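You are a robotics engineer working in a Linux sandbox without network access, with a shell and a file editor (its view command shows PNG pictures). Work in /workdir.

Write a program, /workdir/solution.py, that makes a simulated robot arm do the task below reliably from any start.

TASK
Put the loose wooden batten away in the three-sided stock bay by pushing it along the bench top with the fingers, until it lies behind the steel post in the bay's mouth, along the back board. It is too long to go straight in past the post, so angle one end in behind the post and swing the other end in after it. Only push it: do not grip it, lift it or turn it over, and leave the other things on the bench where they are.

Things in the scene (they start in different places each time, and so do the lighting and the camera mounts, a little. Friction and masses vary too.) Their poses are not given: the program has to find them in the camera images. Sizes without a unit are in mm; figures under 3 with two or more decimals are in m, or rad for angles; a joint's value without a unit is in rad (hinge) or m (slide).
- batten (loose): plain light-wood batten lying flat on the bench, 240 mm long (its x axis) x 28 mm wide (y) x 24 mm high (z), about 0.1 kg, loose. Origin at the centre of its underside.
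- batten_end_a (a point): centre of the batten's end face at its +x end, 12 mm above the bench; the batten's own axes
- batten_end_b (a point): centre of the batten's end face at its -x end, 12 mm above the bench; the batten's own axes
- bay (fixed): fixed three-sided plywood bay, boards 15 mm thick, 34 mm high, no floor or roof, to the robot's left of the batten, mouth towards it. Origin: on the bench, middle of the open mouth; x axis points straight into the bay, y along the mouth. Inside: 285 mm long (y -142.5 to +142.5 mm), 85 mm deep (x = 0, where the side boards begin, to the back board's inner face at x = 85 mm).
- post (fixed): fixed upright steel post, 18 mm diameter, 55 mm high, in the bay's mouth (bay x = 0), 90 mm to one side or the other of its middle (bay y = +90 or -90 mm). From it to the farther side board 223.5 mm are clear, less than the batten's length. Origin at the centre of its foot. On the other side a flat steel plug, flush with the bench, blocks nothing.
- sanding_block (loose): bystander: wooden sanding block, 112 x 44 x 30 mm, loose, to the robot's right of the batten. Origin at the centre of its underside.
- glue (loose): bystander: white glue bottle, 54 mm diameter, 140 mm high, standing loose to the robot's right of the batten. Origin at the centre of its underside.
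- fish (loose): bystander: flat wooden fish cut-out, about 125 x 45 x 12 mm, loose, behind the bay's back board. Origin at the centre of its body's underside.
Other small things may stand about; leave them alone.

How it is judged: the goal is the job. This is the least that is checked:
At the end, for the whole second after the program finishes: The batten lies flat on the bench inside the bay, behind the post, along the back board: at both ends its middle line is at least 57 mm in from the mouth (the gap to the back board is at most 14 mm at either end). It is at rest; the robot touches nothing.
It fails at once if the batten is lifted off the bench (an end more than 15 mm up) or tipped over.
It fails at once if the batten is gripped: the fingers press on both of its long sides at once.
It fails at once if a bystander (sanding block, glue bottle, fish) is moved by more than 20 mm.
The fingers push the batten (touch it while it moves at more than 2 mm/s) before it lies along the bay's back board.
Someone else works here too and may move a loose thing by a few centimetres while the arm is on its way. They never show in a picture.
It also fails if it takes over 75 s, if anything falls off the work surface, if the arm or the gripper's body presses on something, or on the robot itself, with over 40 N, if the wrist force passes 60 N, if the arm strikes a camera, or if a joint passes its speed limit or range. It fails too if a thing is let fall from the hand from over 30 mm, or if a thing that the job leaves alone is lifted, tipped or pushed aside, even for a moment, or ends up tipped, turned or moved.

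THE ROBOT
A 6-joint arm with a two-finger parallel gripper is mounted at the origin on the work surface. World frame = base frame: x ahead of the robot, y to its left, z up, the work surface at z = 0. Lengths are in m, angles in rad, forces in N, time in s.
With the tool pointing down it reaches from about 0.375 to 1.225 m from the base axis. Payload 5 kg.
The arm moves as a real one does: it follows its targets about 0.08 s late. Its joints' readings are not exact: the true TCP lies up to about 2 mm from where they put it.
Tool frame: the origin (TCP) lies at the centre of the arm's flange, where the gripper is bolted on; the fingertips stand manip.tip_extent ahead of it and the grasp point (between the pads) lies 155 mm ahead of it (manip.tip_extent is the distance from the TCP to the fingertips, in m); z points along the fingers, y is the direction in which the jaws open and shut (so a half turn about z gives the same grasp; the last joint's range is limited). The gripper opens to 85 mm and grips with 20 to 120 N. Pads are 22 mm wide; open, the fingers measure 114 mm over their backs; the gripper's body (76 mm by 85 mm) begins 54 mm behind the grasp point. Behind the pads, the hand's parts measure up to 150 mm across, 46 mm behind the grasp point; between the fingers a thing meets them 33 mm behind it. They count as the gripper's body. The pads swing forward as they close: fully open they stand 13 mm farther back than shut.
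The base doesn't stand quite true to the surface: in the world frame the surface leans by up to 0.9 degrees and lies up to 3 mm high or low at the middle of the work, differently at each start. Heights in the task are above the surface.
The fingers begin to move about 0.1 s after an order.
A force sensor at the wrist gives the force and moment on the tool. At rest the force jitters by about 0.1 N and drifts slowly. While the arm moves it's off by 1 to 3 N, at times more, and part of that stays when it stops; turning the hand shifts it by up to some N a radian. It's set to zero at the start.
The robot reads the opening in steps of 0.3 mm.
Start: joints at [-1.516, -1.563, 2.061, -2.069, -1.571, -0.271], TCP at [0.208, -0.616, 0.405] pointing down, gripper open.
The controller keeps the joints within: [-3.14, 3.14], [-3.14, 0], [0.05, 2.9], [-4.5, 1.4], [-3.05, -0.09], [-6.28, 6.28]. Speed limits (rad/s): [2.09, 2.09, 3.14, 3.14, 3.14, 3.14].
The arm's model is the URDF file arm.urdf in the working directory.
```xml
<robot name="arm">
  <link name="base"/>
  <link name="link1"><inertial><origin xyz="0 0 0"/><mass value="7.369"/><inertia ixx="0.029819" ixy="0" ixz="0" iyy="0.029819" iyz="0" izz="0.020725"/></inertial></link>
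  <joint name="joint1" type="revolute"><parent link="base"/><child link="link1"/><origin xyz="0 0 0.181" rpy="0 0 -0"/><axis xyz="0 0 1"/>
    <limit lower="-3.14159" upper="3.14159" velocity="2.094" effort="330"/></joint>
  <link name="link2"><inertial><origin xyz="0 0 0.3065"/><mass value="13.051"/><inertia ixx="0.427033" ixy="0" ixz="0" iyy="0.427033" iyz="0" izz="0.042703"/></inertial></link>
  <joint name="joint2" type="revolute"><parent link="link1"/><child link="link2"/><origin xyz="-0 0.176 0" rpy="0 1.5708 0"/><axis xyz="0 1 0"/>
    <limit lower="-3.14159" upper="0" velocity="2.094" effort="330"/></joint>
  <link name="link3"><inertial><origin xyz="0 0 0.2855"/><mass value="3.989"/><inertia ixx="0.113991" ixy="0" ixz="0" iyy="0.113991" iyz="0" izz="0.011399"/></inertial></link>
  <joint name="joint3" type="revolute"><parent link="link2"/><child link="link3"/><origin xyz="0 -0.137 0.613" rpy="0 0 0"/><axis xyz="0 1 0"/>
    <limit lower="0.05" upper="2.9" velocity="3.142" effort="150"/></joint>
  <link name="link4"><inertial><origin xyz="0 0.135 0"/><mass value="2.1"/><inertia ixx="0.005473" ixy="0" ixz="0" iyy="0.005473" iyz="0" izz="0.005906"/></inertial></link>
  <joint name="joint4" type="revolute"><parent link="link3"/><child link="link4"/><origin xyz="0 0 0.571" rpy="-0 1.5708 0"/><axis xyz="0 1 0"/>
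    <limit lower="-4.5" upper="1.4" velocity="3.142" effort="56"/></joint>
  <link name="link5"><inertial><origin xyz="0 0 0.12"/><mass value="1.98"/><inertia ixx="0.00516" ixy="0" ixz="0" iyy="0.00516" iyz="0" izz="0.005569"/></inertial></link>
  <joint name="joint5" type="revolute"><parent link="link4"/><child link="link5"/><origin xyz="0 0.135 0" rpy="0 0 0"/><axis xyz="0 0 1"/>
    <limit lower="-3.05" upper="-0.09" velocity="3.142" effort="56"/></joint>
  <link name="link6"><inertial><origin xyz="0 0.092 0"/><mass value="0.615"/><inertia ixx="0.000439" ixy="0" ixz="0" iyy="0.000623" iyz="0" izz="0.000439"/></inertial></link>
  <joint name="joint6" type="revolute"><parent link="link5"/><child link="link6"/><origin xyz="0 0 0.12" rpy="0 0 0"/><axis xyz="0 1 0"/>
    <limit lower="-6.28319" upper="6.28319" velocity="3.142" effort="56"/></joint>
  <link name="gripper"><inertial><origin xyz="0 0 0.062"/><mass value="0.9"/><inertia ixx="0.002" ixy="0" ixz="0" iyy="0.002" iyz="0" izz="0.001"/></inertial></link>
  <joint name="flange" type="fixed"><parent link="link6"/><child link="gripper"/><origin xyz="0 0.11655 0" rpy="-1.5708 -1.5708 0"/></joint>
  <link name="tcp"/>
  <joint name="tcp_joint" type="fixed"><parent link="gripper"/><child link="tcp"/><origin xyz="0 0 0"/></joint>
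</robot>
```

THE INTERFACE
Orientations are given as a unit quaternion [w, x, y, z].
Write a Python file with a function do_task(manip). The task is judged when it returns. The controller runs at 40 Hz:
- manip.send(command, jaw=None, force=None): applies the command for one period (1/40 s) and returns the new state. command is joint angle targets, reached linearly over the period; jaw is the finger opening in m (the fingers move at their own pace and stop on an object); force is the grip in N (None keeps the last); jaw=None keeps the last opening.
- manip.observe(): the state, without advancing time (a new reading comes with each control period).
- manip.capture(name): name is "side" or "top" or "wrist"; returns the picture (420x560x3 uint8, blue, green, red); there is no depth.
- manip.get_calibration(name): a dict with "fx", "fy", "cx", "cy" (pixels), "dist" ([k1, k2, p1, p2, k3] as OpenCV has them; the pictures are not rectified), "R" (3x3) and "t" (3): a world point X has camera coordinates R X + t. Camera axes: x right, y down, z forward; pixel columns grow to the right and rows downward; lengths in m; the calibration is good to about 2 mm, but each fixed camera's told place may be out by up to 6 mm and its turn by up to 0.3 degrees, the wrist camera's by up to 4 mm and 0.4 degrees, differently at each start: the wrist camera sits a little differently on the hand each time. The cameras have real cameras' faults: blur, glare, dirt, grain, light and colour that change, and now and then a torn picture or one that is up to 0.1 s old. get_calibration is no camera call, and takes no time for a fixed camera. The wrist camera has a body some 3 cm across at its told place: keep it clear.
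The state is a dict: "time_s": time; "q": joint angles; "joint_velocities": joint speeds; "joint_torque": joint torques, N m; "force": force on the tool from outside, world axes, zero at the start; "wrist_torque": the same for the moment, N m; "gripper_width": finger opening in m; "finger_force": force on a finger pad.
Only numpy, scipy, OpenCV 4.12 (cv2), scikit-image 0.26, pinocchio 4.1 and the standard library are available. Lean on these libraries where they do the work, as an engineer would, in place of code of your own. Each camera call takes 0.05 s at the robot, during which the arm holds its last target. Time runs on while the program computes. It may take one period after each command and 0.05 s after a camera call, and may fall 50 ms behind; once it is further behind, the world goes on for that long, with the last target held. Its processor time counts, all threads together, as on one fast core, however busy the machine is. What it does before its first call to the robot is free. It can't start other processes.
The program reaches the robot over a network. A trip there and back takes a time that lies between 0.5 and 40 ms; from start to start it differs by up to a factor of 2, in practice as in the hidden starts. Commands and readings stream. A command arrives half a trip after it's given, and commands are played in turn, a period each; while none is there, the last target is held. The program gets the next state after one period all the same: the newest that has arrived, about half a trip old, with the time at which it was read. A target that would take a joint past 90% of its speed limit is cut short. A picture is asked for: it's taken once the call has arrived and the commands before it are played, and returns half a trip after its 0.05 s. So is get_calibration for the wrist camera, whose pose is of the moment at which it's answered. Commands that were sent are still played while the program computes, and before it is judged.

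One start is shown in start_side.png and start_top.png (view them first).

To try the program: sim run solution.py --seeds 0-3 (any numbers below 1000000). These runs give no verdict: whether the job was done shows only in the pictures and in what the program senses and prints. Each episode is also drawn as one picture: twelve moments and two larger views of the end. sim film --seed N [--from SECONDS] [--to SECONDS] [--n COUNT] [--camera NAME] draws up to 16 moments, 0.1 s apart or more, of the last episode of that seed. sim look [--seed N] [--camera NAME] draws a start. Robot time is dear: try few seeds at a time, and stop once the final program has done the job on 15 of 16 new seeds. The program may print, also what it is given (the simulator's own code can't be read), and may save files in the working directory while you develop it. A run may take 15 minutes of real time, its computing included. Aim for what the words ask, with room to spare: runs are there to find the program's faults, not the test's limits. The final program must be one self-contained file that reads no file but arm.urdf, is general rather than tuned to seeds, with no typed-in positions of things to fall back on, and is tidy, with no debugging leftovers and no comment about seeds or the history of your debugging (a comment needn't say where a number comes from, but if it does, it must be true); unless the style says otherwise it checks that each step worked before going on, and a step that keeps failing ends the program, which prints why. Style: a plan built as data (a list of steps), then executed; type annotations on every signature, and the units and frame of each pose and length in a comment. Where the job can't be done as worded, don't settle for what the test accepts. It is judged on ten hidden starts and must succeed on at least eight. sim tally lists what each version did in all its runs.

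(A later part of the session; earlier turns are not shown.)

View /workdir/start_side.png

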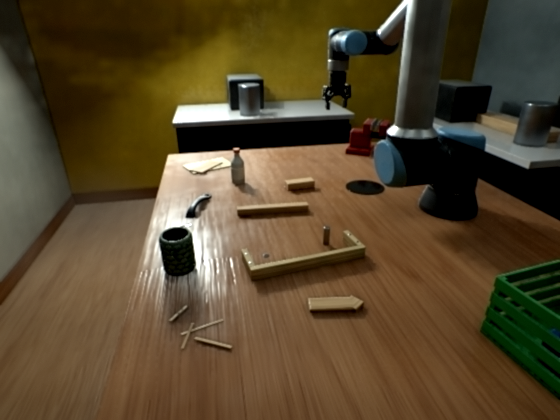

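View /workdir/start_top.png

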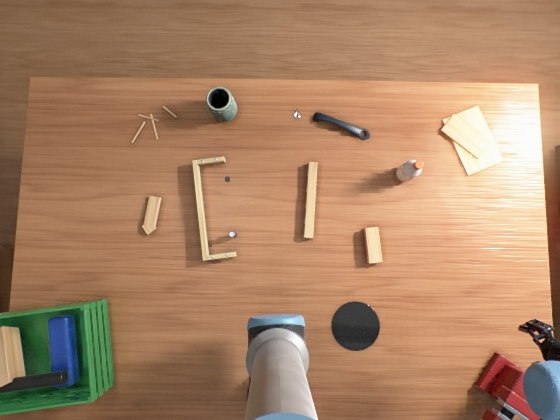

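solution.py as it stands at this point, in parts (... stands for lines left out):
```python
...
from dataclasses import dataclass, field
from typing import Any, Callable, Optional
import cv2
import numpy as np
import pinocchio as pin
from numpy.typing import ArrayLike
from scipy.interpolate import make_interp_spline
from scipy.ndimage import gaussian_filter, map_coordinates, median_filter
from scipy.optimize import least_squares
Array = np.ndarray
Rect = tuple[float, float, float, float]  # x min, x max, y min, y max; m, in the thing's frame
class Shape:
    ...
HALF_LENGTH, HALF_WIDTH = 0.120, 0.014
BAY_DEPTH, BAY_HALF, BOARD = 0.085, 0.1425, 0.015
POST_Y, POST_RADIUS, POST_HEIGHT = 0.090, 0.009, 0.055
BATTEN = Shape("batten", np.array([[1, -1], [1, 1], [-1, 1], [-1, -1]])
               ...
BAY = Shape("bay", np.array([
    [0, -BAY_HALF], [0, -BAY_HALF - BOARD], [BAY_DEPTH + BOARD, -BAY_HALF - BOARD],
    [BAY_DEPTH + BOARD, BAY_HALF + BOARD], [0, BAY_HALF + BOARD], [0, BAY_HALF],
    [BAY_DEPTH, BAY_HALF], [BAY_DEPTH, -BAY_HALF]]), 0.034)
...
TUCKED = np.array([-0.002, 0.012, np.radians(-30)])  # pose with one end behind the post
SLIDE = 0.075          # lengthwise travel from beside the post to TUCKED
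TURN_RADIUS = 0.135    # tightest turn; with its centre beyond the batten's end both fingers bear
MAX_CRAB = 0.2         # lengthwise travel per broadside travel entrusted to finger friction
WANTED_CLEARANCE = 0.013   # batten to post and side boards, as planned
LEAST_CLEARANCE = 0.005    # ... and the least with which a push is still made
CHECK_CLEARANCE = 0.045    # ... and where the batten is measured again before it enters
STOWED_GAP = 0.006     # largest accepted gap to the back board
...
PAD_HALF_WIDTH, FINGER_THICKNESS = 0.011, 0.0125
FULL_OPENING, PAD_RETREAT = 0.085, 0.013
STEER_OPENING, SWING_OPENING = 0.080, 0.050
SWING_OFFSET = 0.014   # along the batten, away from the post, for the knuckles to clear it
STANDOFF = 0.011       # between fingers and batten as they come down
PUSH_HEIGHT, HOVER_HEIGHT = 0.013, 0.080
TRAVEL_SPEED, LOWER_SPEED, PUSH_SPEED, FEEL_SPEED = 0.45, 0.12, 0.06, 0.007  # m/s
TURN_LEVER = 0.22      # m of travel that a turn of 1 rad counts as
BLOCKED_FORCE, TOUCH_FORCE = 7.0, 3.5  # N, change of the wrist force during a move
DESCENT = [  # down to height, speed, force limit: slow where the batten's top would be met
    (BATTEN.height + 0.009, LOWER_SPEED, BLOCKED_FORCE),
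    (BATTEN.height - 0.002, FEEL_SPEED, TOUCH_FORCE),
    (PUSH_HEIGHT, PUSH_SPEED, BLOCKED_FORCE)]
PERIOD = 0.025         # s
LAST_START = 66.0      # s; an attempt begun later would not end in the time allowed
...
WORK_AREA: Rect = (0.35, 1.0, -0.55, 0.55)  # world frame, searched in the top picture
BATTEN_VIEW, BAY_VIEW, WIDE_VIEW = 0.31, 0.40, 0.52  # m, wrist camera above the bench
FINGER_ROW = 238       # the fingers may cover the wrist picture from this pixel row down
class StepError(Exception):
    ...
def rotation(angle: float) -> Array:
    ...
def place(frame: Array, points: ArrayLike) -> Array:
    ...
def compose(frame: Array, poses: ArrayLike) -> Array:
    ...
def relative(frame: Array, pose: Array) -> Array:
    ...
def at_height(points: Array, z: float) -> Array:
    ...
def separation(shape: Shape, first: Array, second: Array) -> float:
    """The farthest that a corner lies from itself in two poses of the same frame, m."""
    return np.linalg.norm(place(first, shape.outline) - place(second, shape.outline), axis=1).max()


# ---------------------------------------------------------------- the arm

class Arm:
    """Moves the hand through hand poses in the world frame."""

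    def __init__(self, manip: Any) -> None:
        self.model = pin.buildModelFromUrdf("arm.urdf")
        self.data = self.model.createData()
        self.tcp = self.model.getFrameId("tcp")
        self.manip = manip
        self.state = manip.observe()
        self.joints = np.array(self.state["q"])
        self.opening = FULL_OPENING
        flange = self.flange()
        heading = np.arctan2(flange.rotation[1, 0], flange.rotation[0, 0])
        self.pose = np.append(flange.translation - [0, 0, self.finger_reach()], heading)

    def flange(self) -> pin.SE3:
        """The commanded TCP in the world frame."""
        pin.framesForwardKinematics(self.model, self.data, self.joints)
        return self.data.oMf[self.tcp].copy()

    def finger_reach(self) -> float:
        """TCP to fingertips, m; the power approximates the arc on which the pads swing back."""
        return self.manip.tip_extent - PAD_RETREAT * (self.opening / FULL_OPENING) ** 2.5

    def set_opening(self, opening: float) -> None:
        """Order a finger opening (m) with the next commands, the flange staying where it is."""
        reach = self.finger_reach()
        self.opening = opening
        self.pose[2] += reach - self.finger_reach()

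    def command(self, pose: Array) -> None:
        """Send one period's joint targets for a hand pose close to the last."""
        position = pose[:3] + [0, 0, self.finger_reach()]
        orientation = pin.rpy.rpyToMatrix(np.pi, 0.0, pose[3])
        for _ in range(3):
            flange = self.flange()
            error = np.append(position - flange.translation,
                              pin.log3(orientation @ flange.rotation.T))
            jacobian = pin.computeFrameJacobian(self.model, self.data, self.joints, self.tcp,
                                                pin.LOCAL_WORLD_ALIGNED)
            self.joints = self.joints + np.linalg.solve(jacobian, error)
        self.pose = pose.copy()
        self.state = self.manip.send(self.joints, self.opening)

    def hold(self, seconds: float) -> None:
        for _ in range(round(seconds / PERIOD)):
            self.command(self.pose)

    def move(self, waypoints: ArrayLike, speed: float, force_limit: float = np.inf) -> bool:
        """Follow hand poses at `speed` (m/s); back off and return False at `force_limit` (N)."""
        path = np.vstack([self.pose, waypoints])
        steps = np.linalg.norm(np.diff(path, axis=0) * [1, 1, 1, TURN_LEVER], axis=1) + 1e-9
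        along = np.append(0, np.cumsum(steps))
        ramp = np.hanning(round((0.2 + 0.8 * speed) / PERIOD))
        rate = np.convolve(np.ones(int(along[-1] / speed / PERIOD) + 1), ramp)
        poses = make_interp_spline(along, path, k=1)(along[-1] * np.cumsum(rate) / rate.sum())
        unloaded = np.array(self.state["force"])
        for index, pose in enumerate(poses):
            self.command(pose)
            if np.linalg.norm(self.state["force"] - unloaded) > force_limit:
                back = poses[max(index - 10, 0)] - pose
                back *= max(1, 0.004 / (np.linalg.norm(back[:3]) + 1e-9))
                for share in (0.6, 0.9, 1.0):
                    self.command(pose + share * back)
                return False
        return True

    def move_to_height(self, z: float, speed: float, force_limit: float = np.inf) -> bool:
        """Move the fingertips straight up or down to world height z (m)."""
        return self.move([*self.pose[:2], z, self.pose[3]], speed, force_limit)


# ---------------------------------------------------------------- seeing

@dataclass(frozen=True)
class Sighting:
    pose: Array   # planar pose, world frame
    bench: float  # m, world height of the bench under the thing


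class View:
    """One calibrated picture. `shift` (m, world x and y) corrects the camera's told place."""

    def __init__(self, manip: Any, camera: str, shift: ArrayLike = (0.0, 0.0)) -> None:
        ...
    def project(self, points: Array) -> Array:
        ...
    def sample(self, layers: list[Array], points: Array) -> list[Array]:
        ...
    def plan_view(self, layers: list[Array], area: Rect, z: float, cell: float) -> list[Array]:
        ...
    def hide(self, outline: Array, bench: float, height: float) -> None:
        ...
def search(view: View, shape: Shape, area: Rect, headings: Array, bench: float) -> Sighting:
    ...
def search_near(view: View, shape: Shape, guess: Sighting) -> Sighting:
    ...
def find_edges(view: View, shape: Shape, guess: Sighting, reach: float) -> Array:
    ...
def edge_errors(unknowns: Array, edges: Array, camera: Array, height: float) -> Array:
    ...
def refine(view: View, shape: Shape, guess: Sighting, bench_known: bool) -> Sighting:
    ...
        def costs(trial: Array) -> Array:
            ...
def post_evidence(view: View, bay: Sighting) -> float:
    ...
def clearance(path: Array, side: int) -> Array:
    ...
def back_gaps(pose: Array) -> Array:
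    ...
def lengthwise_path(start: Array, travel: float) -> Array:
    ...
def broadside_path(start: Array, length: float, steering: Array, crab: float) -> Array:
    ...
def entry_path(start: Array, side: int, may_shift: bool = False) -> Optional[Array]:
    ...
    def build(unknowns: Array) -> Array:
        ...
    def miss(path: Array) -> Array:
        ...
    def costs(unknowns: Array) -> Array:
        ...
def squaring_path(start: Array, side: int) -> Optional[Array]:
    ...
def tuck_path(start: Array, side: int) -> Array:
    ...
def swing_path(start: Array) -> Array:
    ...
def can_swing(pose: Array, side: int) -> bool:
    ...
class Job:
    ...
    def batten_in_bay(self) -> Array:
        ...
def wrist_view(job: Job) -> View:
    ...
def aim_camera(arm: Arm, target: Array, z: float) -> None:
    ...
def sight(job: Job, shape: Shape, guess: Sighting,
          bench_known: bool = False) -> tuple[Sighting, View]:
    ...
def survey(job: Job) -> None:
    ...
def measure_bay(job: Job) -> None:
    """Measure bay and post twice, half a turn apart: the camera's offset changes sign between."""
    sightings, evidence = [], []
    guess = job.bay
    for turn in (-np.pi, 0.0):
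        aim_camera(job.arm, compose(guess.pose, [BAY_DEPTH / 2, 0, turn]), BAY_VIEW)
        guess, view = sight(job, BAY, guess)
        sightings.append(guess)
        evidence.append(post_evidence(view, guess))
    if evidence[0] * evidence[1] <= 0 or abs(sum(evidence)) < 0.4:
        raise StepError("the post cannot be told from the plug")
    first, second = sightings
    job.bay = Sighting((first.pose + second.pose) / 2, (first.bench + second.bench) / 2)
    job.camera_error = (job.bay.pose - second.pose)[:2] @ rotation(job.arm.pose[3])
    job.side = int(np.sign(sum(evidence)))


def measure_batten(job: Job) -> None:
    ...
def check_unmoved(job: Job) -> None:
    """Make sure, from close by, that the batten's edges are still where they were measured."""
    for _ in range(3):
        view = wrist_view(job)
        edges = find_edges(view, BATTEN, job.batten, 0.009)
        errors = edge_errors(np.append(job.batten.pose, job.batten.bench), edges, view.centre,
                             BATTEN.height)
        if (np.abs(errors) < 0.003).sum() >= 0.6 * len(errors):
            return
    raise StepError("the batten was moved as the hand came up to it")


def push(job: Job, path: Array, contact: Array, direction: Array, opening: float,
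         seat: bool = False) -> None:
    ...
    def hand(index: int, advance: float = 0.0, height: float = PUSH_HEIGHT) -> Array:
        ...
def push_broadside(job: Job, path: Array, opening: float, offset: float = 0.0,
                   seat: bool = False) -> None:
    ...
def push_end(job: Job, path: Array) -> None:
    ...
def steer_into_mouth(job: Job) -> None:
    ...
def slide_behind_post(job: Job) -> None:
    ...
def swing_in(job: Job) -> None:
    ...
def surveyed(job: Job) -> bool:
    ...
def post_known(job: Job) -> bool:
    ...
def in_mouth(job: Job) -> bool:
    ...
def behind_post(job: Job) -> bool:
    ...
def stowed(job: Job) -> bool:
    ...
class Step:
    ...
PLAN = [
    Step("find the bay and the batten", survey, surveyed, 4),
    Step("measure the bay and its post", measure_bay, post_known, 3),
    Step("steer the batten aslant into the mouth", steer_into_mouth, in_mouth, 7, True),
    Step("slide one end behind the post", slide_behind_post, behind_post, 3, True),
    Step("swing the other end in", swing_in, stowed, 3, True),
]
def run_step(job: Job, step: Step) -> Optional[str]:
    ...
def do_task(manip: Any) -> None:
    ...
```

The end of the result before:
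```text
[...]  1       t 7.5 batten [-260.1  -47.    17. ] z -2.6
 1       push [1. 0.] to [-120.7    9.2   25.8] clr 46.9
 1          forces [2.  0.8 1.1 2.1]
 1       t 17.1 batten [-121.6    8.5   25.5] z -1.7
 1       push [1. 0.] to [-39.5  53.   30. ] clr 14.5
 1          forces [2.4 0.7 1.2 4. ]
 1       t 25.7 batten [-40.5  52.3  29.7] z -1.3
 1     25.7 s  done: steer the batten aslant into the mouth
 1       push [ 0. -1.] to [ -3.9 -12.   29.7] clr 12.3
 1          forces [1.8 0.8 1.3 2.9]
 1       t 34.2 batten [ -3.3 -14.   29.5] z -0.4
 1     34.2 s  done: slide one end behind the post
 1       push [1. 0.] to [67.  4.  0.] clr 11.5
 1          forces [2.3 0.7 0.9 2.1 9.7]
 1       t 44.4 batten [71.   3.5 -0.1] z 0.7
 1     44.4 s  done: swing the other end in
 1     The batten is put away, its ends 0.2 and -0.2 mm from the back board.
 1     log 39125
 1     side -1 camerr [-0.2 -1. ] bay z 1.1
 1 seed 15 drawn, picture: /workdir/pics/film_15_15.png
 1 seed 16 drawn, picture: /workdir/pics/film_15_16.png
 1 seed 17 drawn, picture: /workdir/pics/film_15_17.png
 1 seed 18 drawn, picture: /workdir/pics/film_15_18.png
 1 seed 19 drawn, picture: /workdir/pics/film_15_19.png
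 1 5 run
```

```bash
cd /workdir; (cat solution.py; sed "s/%TOUCH%/0/" hook.py; cat <<'E'
N=[0];_mb2=measure_batten;_cu=check_unmoved
def measure_batten(job):
    if N[0]==0: job.batten=Sighting(compose(job.batten.pose,[.07,.07,0]),0.)
    _mb2(job);N[0]+=1
    if N[0]<3: job.batten=Sighting(compose(job.batten.pose,[.025,0,0]),job.batten.bench)
def check_unmoved(job):
    if N[0]!=2:_cu(job)
E
) > fault.py; sim run fault.py --seeds 20; sed -n 55,90p solution.py; awk 'length>100' solution.py; python3 -m pyflakes solution.py
```

```text
seed 20: ran (53.18 s, 0.07 s of it while the program computed)
  peaks (forces smoothed over 0.04 s; joint_speed as a share of its limit): {'wrist_N': 8.43, 'joint_speed': 0.68}; upsets: ['batten was moved 26 mm at 6.5 s']
  printed:
     0.0 s  done: find the bay and the batten
     5.7 s  done: measure the bay and its post
      t 7.2 batten [-233.6   18.1  -18.6] z 2.3
      push [1. 0.] to [-112.8  -20.8  -22.4] clr 45.4
         forces []
    steer the batten aslant into the mouth: the batten was moved as the hand came up to it
      t 9.9 batten [-233.9   18.1  -18.6] z 1.2
      push [1. 0.] to [-112.9  -20.8  -22.4] clr 45.5
         forces [ 2.  11.3]
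    steer the batten aslant into the mouth: the fingers came down on something
      t 15.0 batten [-233.9   18.   -18.7] z 1.2
      push [1. 0.] to [-115.3  -19.5  -22.3] clr 48.0
         forces [1.9 0.6 1.5 2.2]
      t 24.1 batten [-115.7  -19.9  -22.3] z 0.4
      push [1. 0.] to [-39.5 -53.  -30. ] clr 16.2
         forces [1.6 0.9 1.1 1.7]
      t 32.6 batten [-39.6 -53.2 -29.9] z 0.0
    32.6 s  done: steer the batten aslant into the mouth
      push [0. 1.] to [ -2.1  12.  -29.9] clr 14.1
         forces [2.4 0.7 1.2 3.2]
      t 41.3 batten [ -2.6  11.2 -29.9] z -0.9
    41.3 s  done: slide one end behind the post
      push [1. 0.] to [67.  -6.8  0. ] clr 14.1
         forces [1.9 1.  1.1 1.9 9.8]
      t 51.6 batten [71.7 -6.5 -0.1] z -0.4
    51.6 s  done: swing the other end in
    The batten is put away, its ends -0.5 and -0.8 mm from the back board.
    log 18744
    side 1 camerr [0.6 0.1] bay z -0.1
seed 20 drawn, picture: /workdir/pics/film_16_20.png
1 run
LEAST_CLEARANCE = 0.005    # ... and the least with which a push is still made
CHECK_CLEARANCE = 0.045    # ... and where the batten is measured again before it enters
STOWED_GAP = 0.006     # largest accepted gap to the back board

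# The hand; lengths in m, heights are of the fingertips above the bench.
PAD_HALF_WIDTH, FINGER_THICKNESS = 0.011, 0.0125
FULL_OPENING, PAD_RETREAT = 0.085, 0.013
STEER_OPENING, SWING_OPENING = 0.080, 0.050
SWING_OFFSET = 0.014   # along the batten, away from the post, for the knuckles to clear it
STANDOFF = 0.011       # between fingers and batten as they come down
PUSH_HEIGHT, HOVER_HEIGHT = 0.013, 0.080
TRAVEL_SPEED, LOWER_SPEED, PUSH_SPEED, FEEL_SPEED = 0.45, 0.12, 0.06, 0.007  # m/s
TURN_LEVER = 0.22      # m of travel that a turn of 1 rad counts as
BLOCKED_FORCE, TOUCH_FORCE = 7.0, 3.5  # N, change of the wrist force during a move
DESCENT = [  # down to height, speed, force limit: slow where the batten's top would be met
    (BATTEN.height + 0.009, LOWER_SPEED, BLOCKED_FORCE),
    (BATTEN.height - 0.002, FEEL_SPEED, TOUCH_FORCE),
    (PUSH_HEIGHT, PUSH_SPEED, BLOCKED_FORCE)]
PERIOD = 0.025         # s
LAST_START = 66.0      # s; an attempt begun later would not end in the time allowed

# The cameras.
WORK_AREA: Rect = (0.35, 1.0, -0.55, 0.55)  # world frame, searched in the top picture
BATTEN_VIEW, BAY_VIEW, WIDE_VIEW = 0.31, 0.40, 0.52  # m, wrist camera above the bench
FINGER_ROW = 238       # the fingers may cover the wrist picture from this pixel row down


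class StepError(Exception):
    """An attempt at a step did not work; the message says why."""


# ---------------------------------------------------------------- planar geometry

def rotation(angle: float) -> Array:
    return np.array([[np.cos(angle), -np.sin(angle)], [np.sin(angle), np.cos(angle)]])

        self.matrix = np.array([[told["fx"], 0, told["cx"]], [0, told["fy"], told["cy"]], [0, 0, 1]])
        cv2.fillPoly(template, [np.round((corners - origin) / cell * 16).astype(np.int32)], 1, shift=4)
    board = np.vstack([[0, BAY_HALF + BOARD], np.linspace([0, BAY_HALF], [BAY_DEPTH, BAY_HALF], 15)])
                return Sighting((found.pose + other.pose) / 2, (found.bench + other.bench) / 2), view
    print(f"The batten is put away, its ends {gaps[0]:.1f} and {gaps[1]:.1f} mm from the back board.")
```

```bash
cd /workdir; python3 - <<'E'
s=open('solution.py').read()
def rep(a,b):
    global s
    assert a in s,a
    s=s.replace(a,b)
rep('''told["cy"]], [0, 0, 1]])''','''told["cy"]],
                                [0, 0, 1]])''')
rep('''        cv2.fillPoly(template, [np.round((corners - origin) / cell * 16).astype(np.int32)], 1, shift=4)''','''        sixteenths = np.round((corners - origin) / cell * 16).astype(np.int32)
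        cv2.fillPoly(template, [sixteenths], 1, shift=4)''')
rep('''    board = np.vstack([[0, BAY_HALF + BOARD], np.linspace([0, BAY_HALF], [BAY_DEPTH, BAY_HALF], 15)])''','''    inner_face = np.linspace([0, BAY_HALF], [BAY_DEPTH, BAY_HALF], 15)
    board = np.vstack([[0, BAY_HALF + BOARD], inner_face])''')
rep('''                return Sighting((found.pose + other.pose) / 2, (found.bench + other.bench) / 2), view''','''                return found.averaged_with(other), view''')
rep("Sighting((first.pose + second.pose) / 2, (first.bench + second.bench) / 2)","first.averaged_with(second)")
rep('''under the thing

''','''under the thing

    def averaged_with(self, other: "Sighting") -> "Sighting":
        return Sighting((self.pose + other.pose) / 2, (self.bench + other.bench) / 2)

''')
rep('''The batten is put away, its ends {gaps[0]:.1f} and {gaps[1]:.1f} mm from the back board.''','''Batten put away; measured gaps to the back board: {gaps[0]:.1f} and {gaps[1]:.1f} mm.''')
rep("# m, wrist camera above the bench","# m, world heights of the wrist camera")
rep('''"""Make sure, from close by, that the batten's edges are still where they were measured."""''','''"""Make sure that those of the batten's edges that are in view lie where they were measured."""''')
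open('solution.py','w').write(s)
E
sim run solution.py --seeds 1000-1007 | grep -v -e 'done:' -e drawn
```

```text
seed 1000: ran (47.18 s, 0.23 s of it while the program computed)
  peaks (forces smoothed over 0.04 s; joint_speed as a share of its limit): {'wrist_N': 7.21, 'joint_speed': 0.67}; upsets: ['batten was moved 30 mm at 1.7 s']
  printed:
    Batten put away; measured gaps to the back board: 0.4 and 0.1 mm.
seed 1001: ran (53.18 s, 0.26 s of it while the program computed)
  peaks (forces smoothed over 0.04 s; joint_speed as a share of its limit): {'wrist_N': 6.27, 'joint_speed': 0.67}; upsets: ['batten was moved 31 mm at 6.8 s']
  printed:
    Batten put away; measured gaps to the back board: -0.9 and -0.5 mm.
seed 1002: ran (45.85 s, 0.13 s of it while the program computed)
  peaks (forces smoothed over 0.04 s; joint_speed as a share of its limit): {'wrist_N': 5.71, 'joint_speed': 0.67}
  printed:
    Batten put away; measured gaps to the back board: -1.0 and -0.9 mm.
seed 1003: ran (45.65 s, 0.28 s of it while the program computed)
  peaks (forces smoothed over 0.04 s; joint_speed as a share of its limit): {'wrist_N': 5.95, 'joint_speed': 0.68}; upsets: ['batten was moved 34 mm at 1.8 s']
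  printed:
    Batten put away; measured gaps to the back board: -0.5 and -0.4 mm.
seed 1004: ran (46.75 s, 0.18 s of it while the program computed)
  peaks (forces smoothed over 0.04 s; joint_speed as a share of its limit): {'wrist_N': 6.85, 'joint_speed': 0.67}; upsets: ['batten was moved 32 mm at 6.8 s']
  printed:
    Batten put away; measured gaps to the back board: -0.6 and -1.0 mm.
seed 1005: ran (46.5 s, 0.18 s of it while the program computed)
  peaks (forces smoothed over 0.04 s; joint_speed as a share of its limit): {'wrist_N': 6.96, 'joint_speed': 0.68}
  printed:
    Batten put away; measured gaps to the back board: -0.1 and 0.0 mm.
seed 1006: ran (48.01 s, 0.24 s of it while the program computed)
  peaks (forces smoothed over 0.04 s; joint_speed as a share of its limit): {'wrist_N': 8.32, 'joint_speed': 0.67}; upsets: ['batten was moved 27 mm at 7.0 s']
  printed:
    Batten put away; measured gaps to the back board: -0.1 and -0.4 mm.
seed 1007: ran (47.07 s, 0.12 s of it while the program computed)
  peaks (forces smoothed over 0.04 s; joint_speed as a share of its limit): {'wrist_N': 7.95, 'joint_speed': 0.68}; upsets: ['batten was moved 19 mm at 1.8 s']
  printed:
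    Batten put away; measured gaps to the back board: -0.0 and -0.3 mm.
8 run
```

```bash
cd /workdir; sim run solution.py --seeds 1008-1015 | grep -v -e 'done:' -e drawn; sim tally; python3 -c "
import cv2,glob,numpy as np
for k in (0,1):
  T=[]
  for s in range(1000+8*k,1008+8*k):
    im=cv2.imread(glob.glob(f'pics/film_*_{s}.png')[0])
    a=cv2.resize(im[60:210,60:230],(255,225));b=cv2.resize(im[510:660,960:1130],(255,225))
    T.append(np.hstack([np.vstack([a,b]),im[675:1125,:600]]))
  cv2.imwrite(f'm{k}.png',np.vstack([np.hstack(T[i:i+2]) for i in range(0,8,2)]))"
```

View /workdir/m0.png

View /workdir/m1.png

```text
seed 1008: ran (47.23 s, 0.29 s of it while the program computed)
  peaks (forces smoothed over 0.04 s; joint_speed as a share of its limit): {'wrist_N': 7.16, 'joint_speed': 0.68}; upsets: ['batten was moved 19 mm at 6.9 s']
  printed:
    Batten put away; measured gaps to the back board: -0.1 and -0.8 mm.
seed 1009: ran (45.9 s, 0.23 s of it while the program computed)
  peaks (forces smoothed over 0.04 s; joint_speed as a share of its limit): {'wrist_N': 6.12, 'joint_speed': 0.67}; upsets: ['batten was moved 32 mm at 6.7 s']
  printed:
    Batten put away; measured gaps to the back board: -1.0 and -0.9 mm.
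seed 1010: ran (46.53 s, 0.29 s of it while the program computed)
  peaks (forces smoothed over 0.04 s; joint_speed as a share of its limit): {'wrist_N': 6.09, 'joint_speed': 0.68}
  printed:
    Batten put away; measured gaps to the back board: 0.2 and -0.1 mm.
seed 1011: ran (46.54 s, 0.2 s of it while the program computed)
  peaks (forces smoothed over 0.04 s; joint_speed as a share of its limit): {'wrist_N': 7.9, 'joint_speed': 0.67}; upsets: ['batten was moved 32 mm at 7.0 s']
  printed:
    Batten put away; measured gaps to the back board: -0.2 and -0.4 mm.
seed 1012: ran (47.75 s, 0.31 s of it while the program computed)
  peaks (forces smoothed over 0.04 s; joint_speed as a share of its limit): {'wrist_N': 6.89, 'joint_speed': 0.67}
  printed:
    Batten put away; measured gaps to the back board: -0.4 and -0.3 mm.
seed 1013: ran (53.91 s, 0.24 s of it while the program computed)
  peaks (forces smoothed over 0.04 s; joint_speed as a share of its limit): {'wrist_N': 6.33, 'joint_speed': 0.67}; upsets: ['batten was moved 30 mm at 6.7 s']
  printed:
    Batten put away; measured gaps to the back board: -0.4 and -0.4 mm.
seed 1014: ran (46.91 s, 0.29 s of it while the program computed)
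  peaks (forces smoothed over 0.04 s; joint_speed as a share of its limit): {'wrist_N': 7.97, 'joint_speed': 0.68}
  printed:
    Batten put away; measured gaps to the back board: -0.4 and -0.4 mm.
seed 1015: ran (54.23 s, 0.26 s of it while the program computed)
  peaks (forces smoothed over 0.04 s; joint_speed as a share of its limit): {'wrist_N': 7.97, 'joint_speed': 0.67}; upsets: ['batten was moved 29 mm at 6.8 s']
  printed:
    Batten put away; measured gaps to the back board: -0.6 and -0.8 mm.
8 run
version 1, survey.py: 2 runs, on seeds 4-5; peak wrist force 1 N, highest fall 0 mm, largest shift of a thing to be left alone 0 mm
version 2, dev.py: 2 runs, on seeds 4-5; peak wrist force 2 N, highest fall 0 mm, largest shift of a thing to be left alone 0 mm
version 3, dev.py: 2 runs, on seeds 4-5; peak wrist force 35 N, highest fall 0 mm, largest shift of a thing to be left alone 0 mm
version 4, dev.py: 4 runs, on seeds 11-14; peak wrist force 18 N, highest fall 0 mm, largest shift of a thing to be left alone 0 mm
version 5, dev.py: 5 runs, on seeds 15-19; peak wrist force 8 N, highest fall 0 mm, largest shift of a thing to be left alone 0 mm
version 6, fault.py: 1 runs, on seeds 20; peak wrist force 8 N, highest fall 0 mm, largest shift of a thing to be left alone 0 mm
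version 7, solution.py as it stands: 16 runs, on seeds 1000-1015; peak wrist force 8 N, highest fall 0 mm, largest shift of a thing to be left alone 0 mm
```

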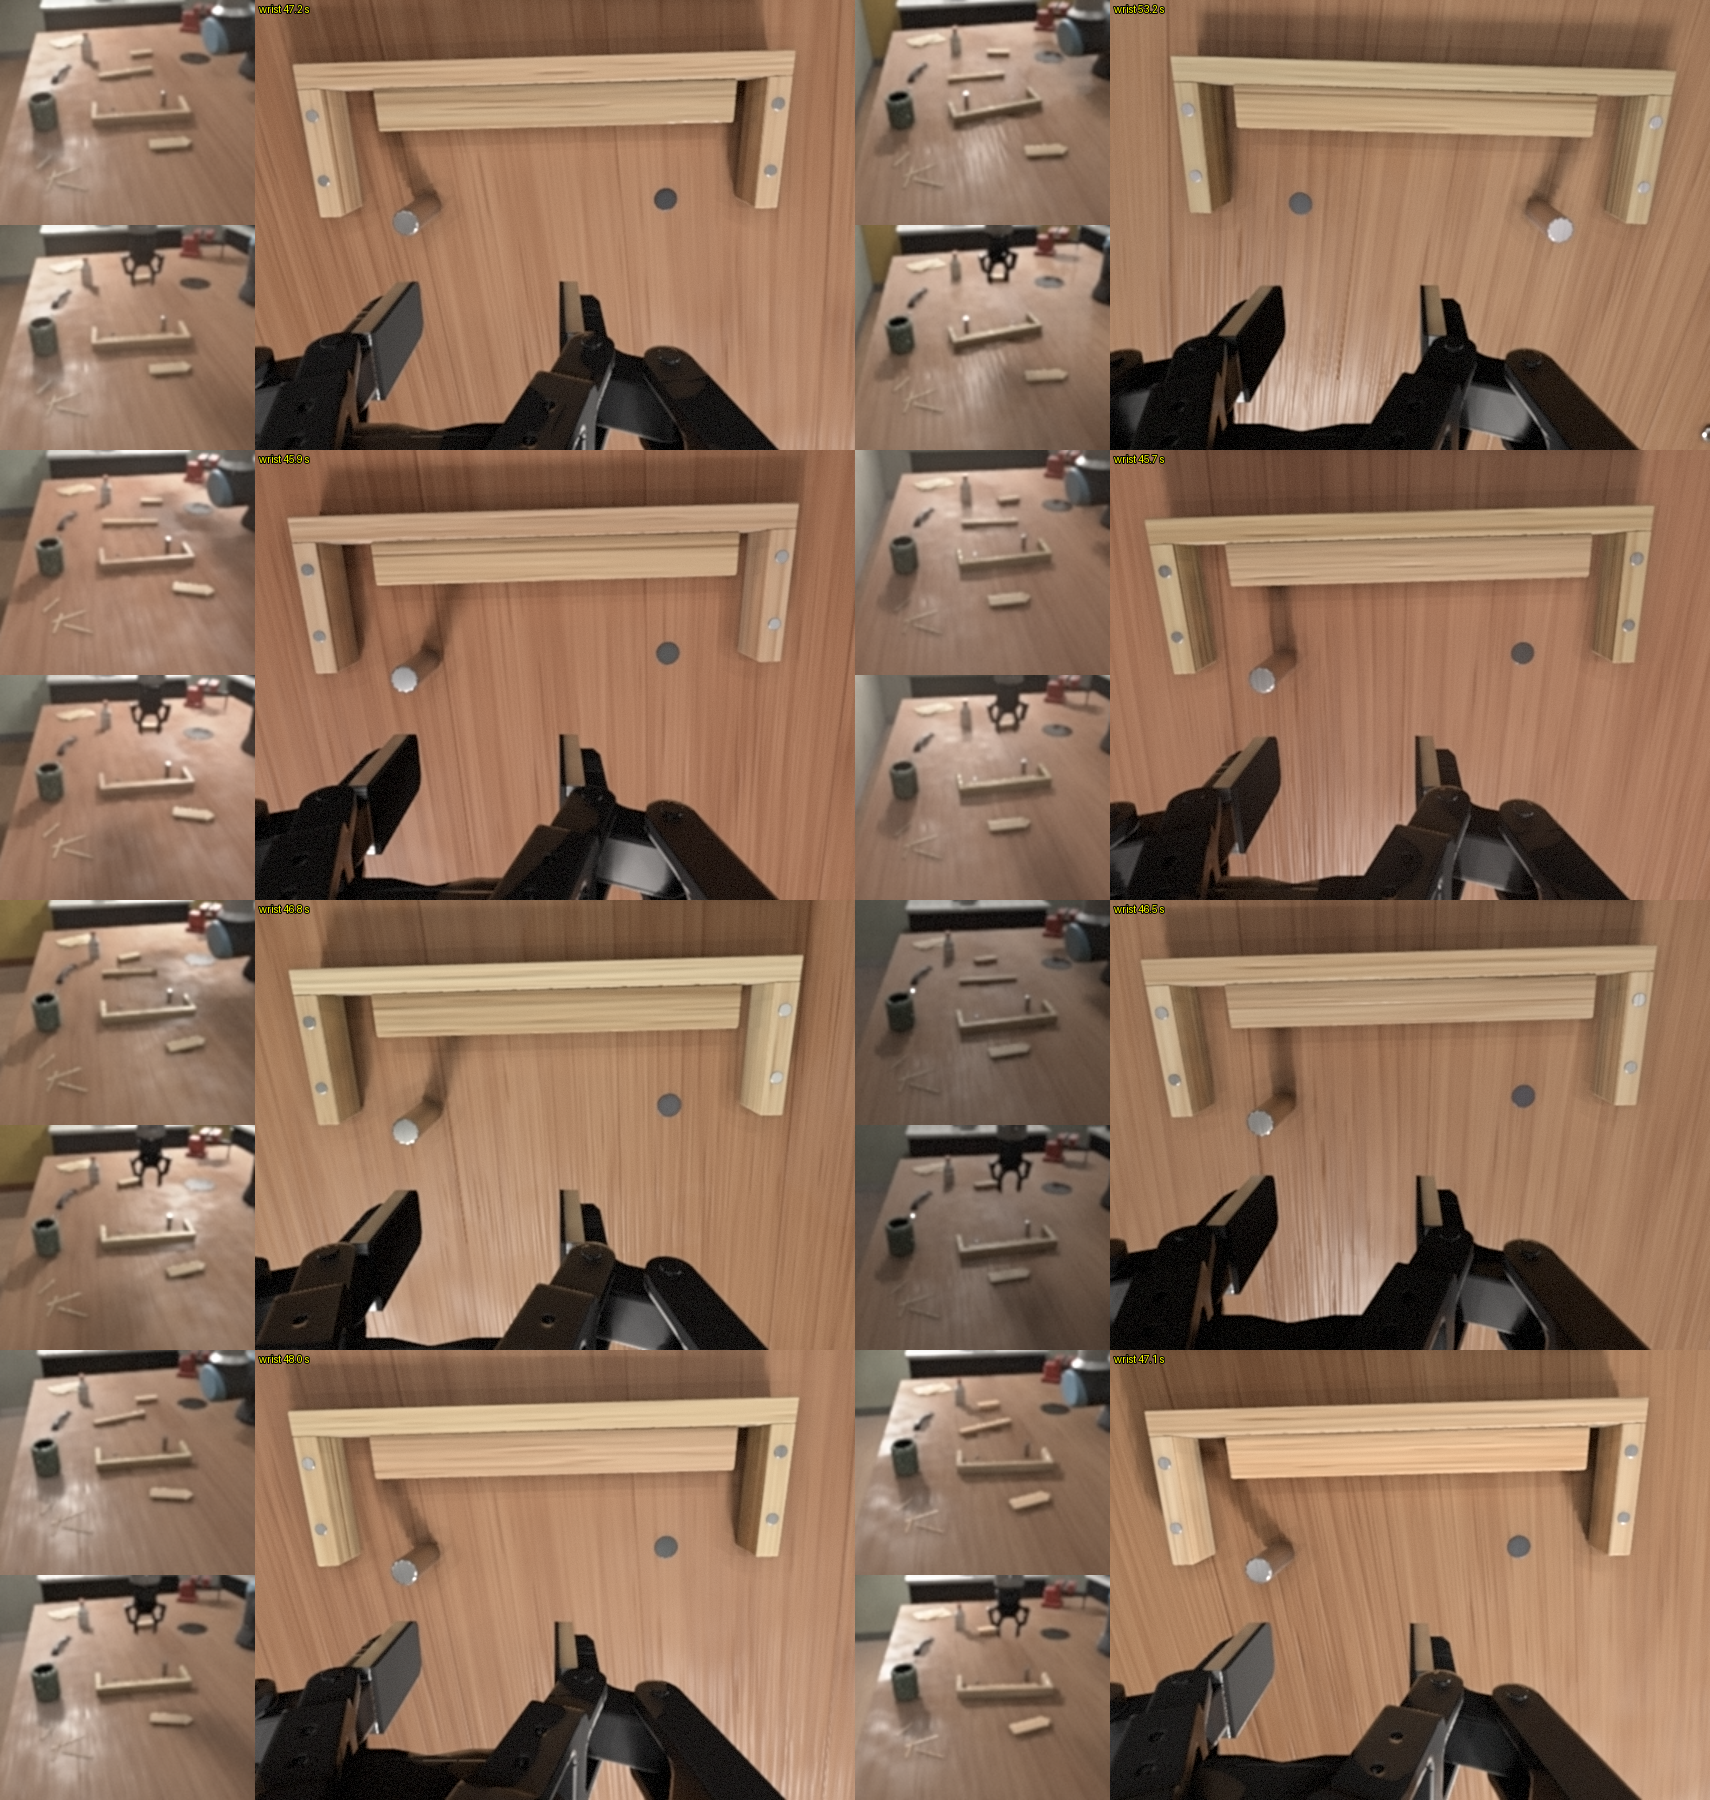

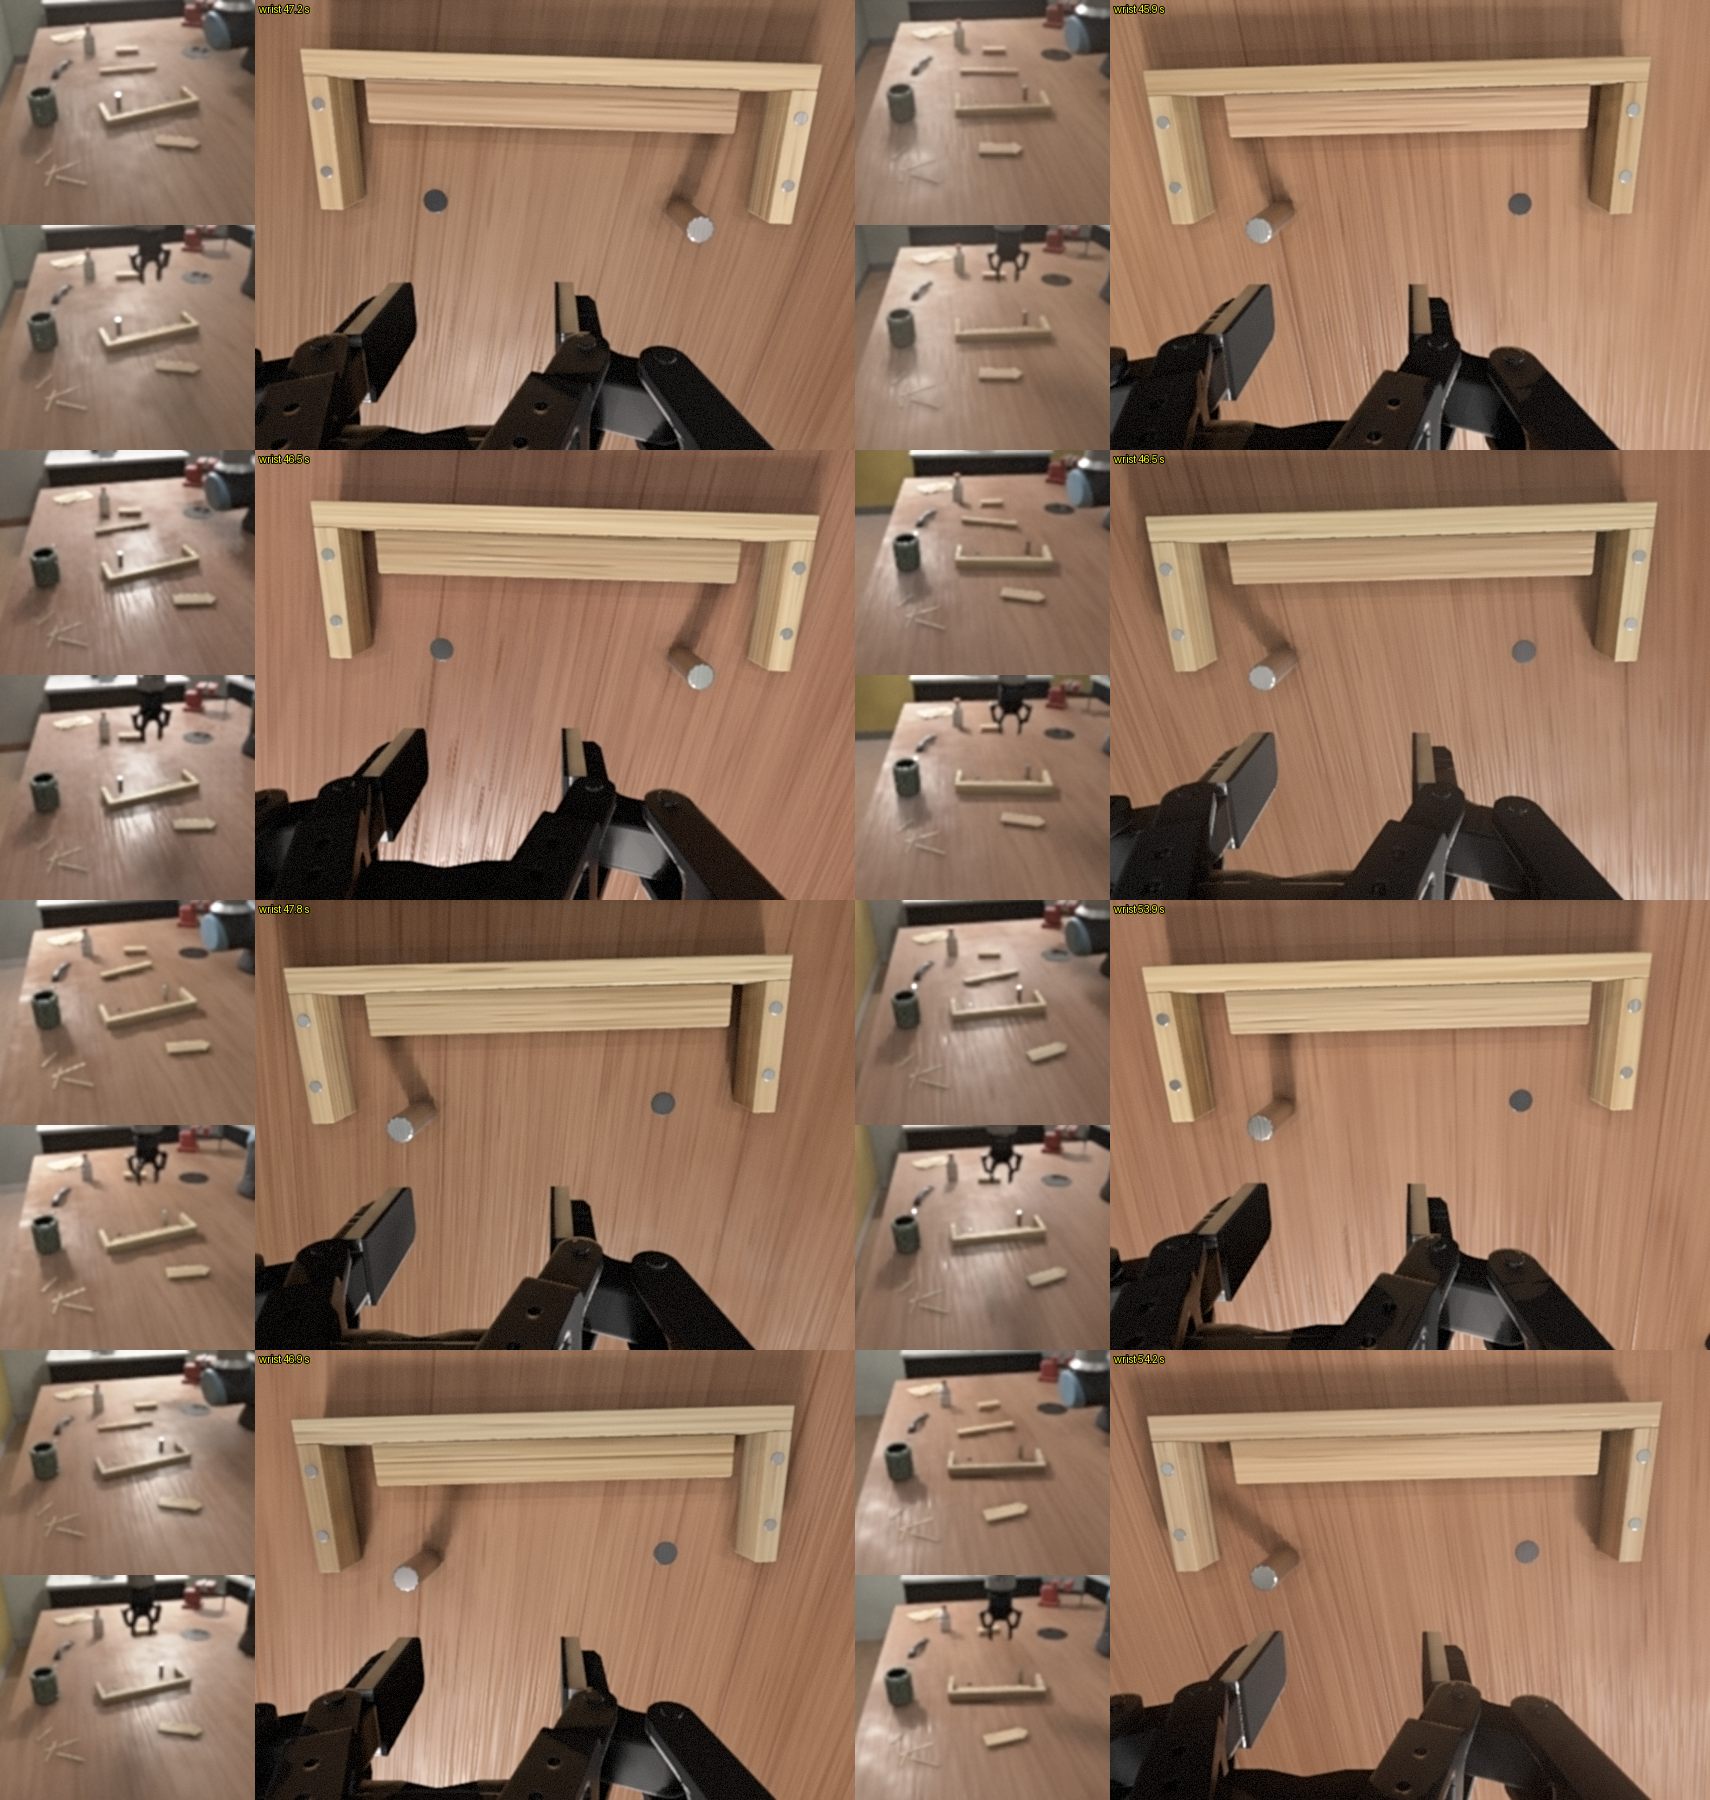

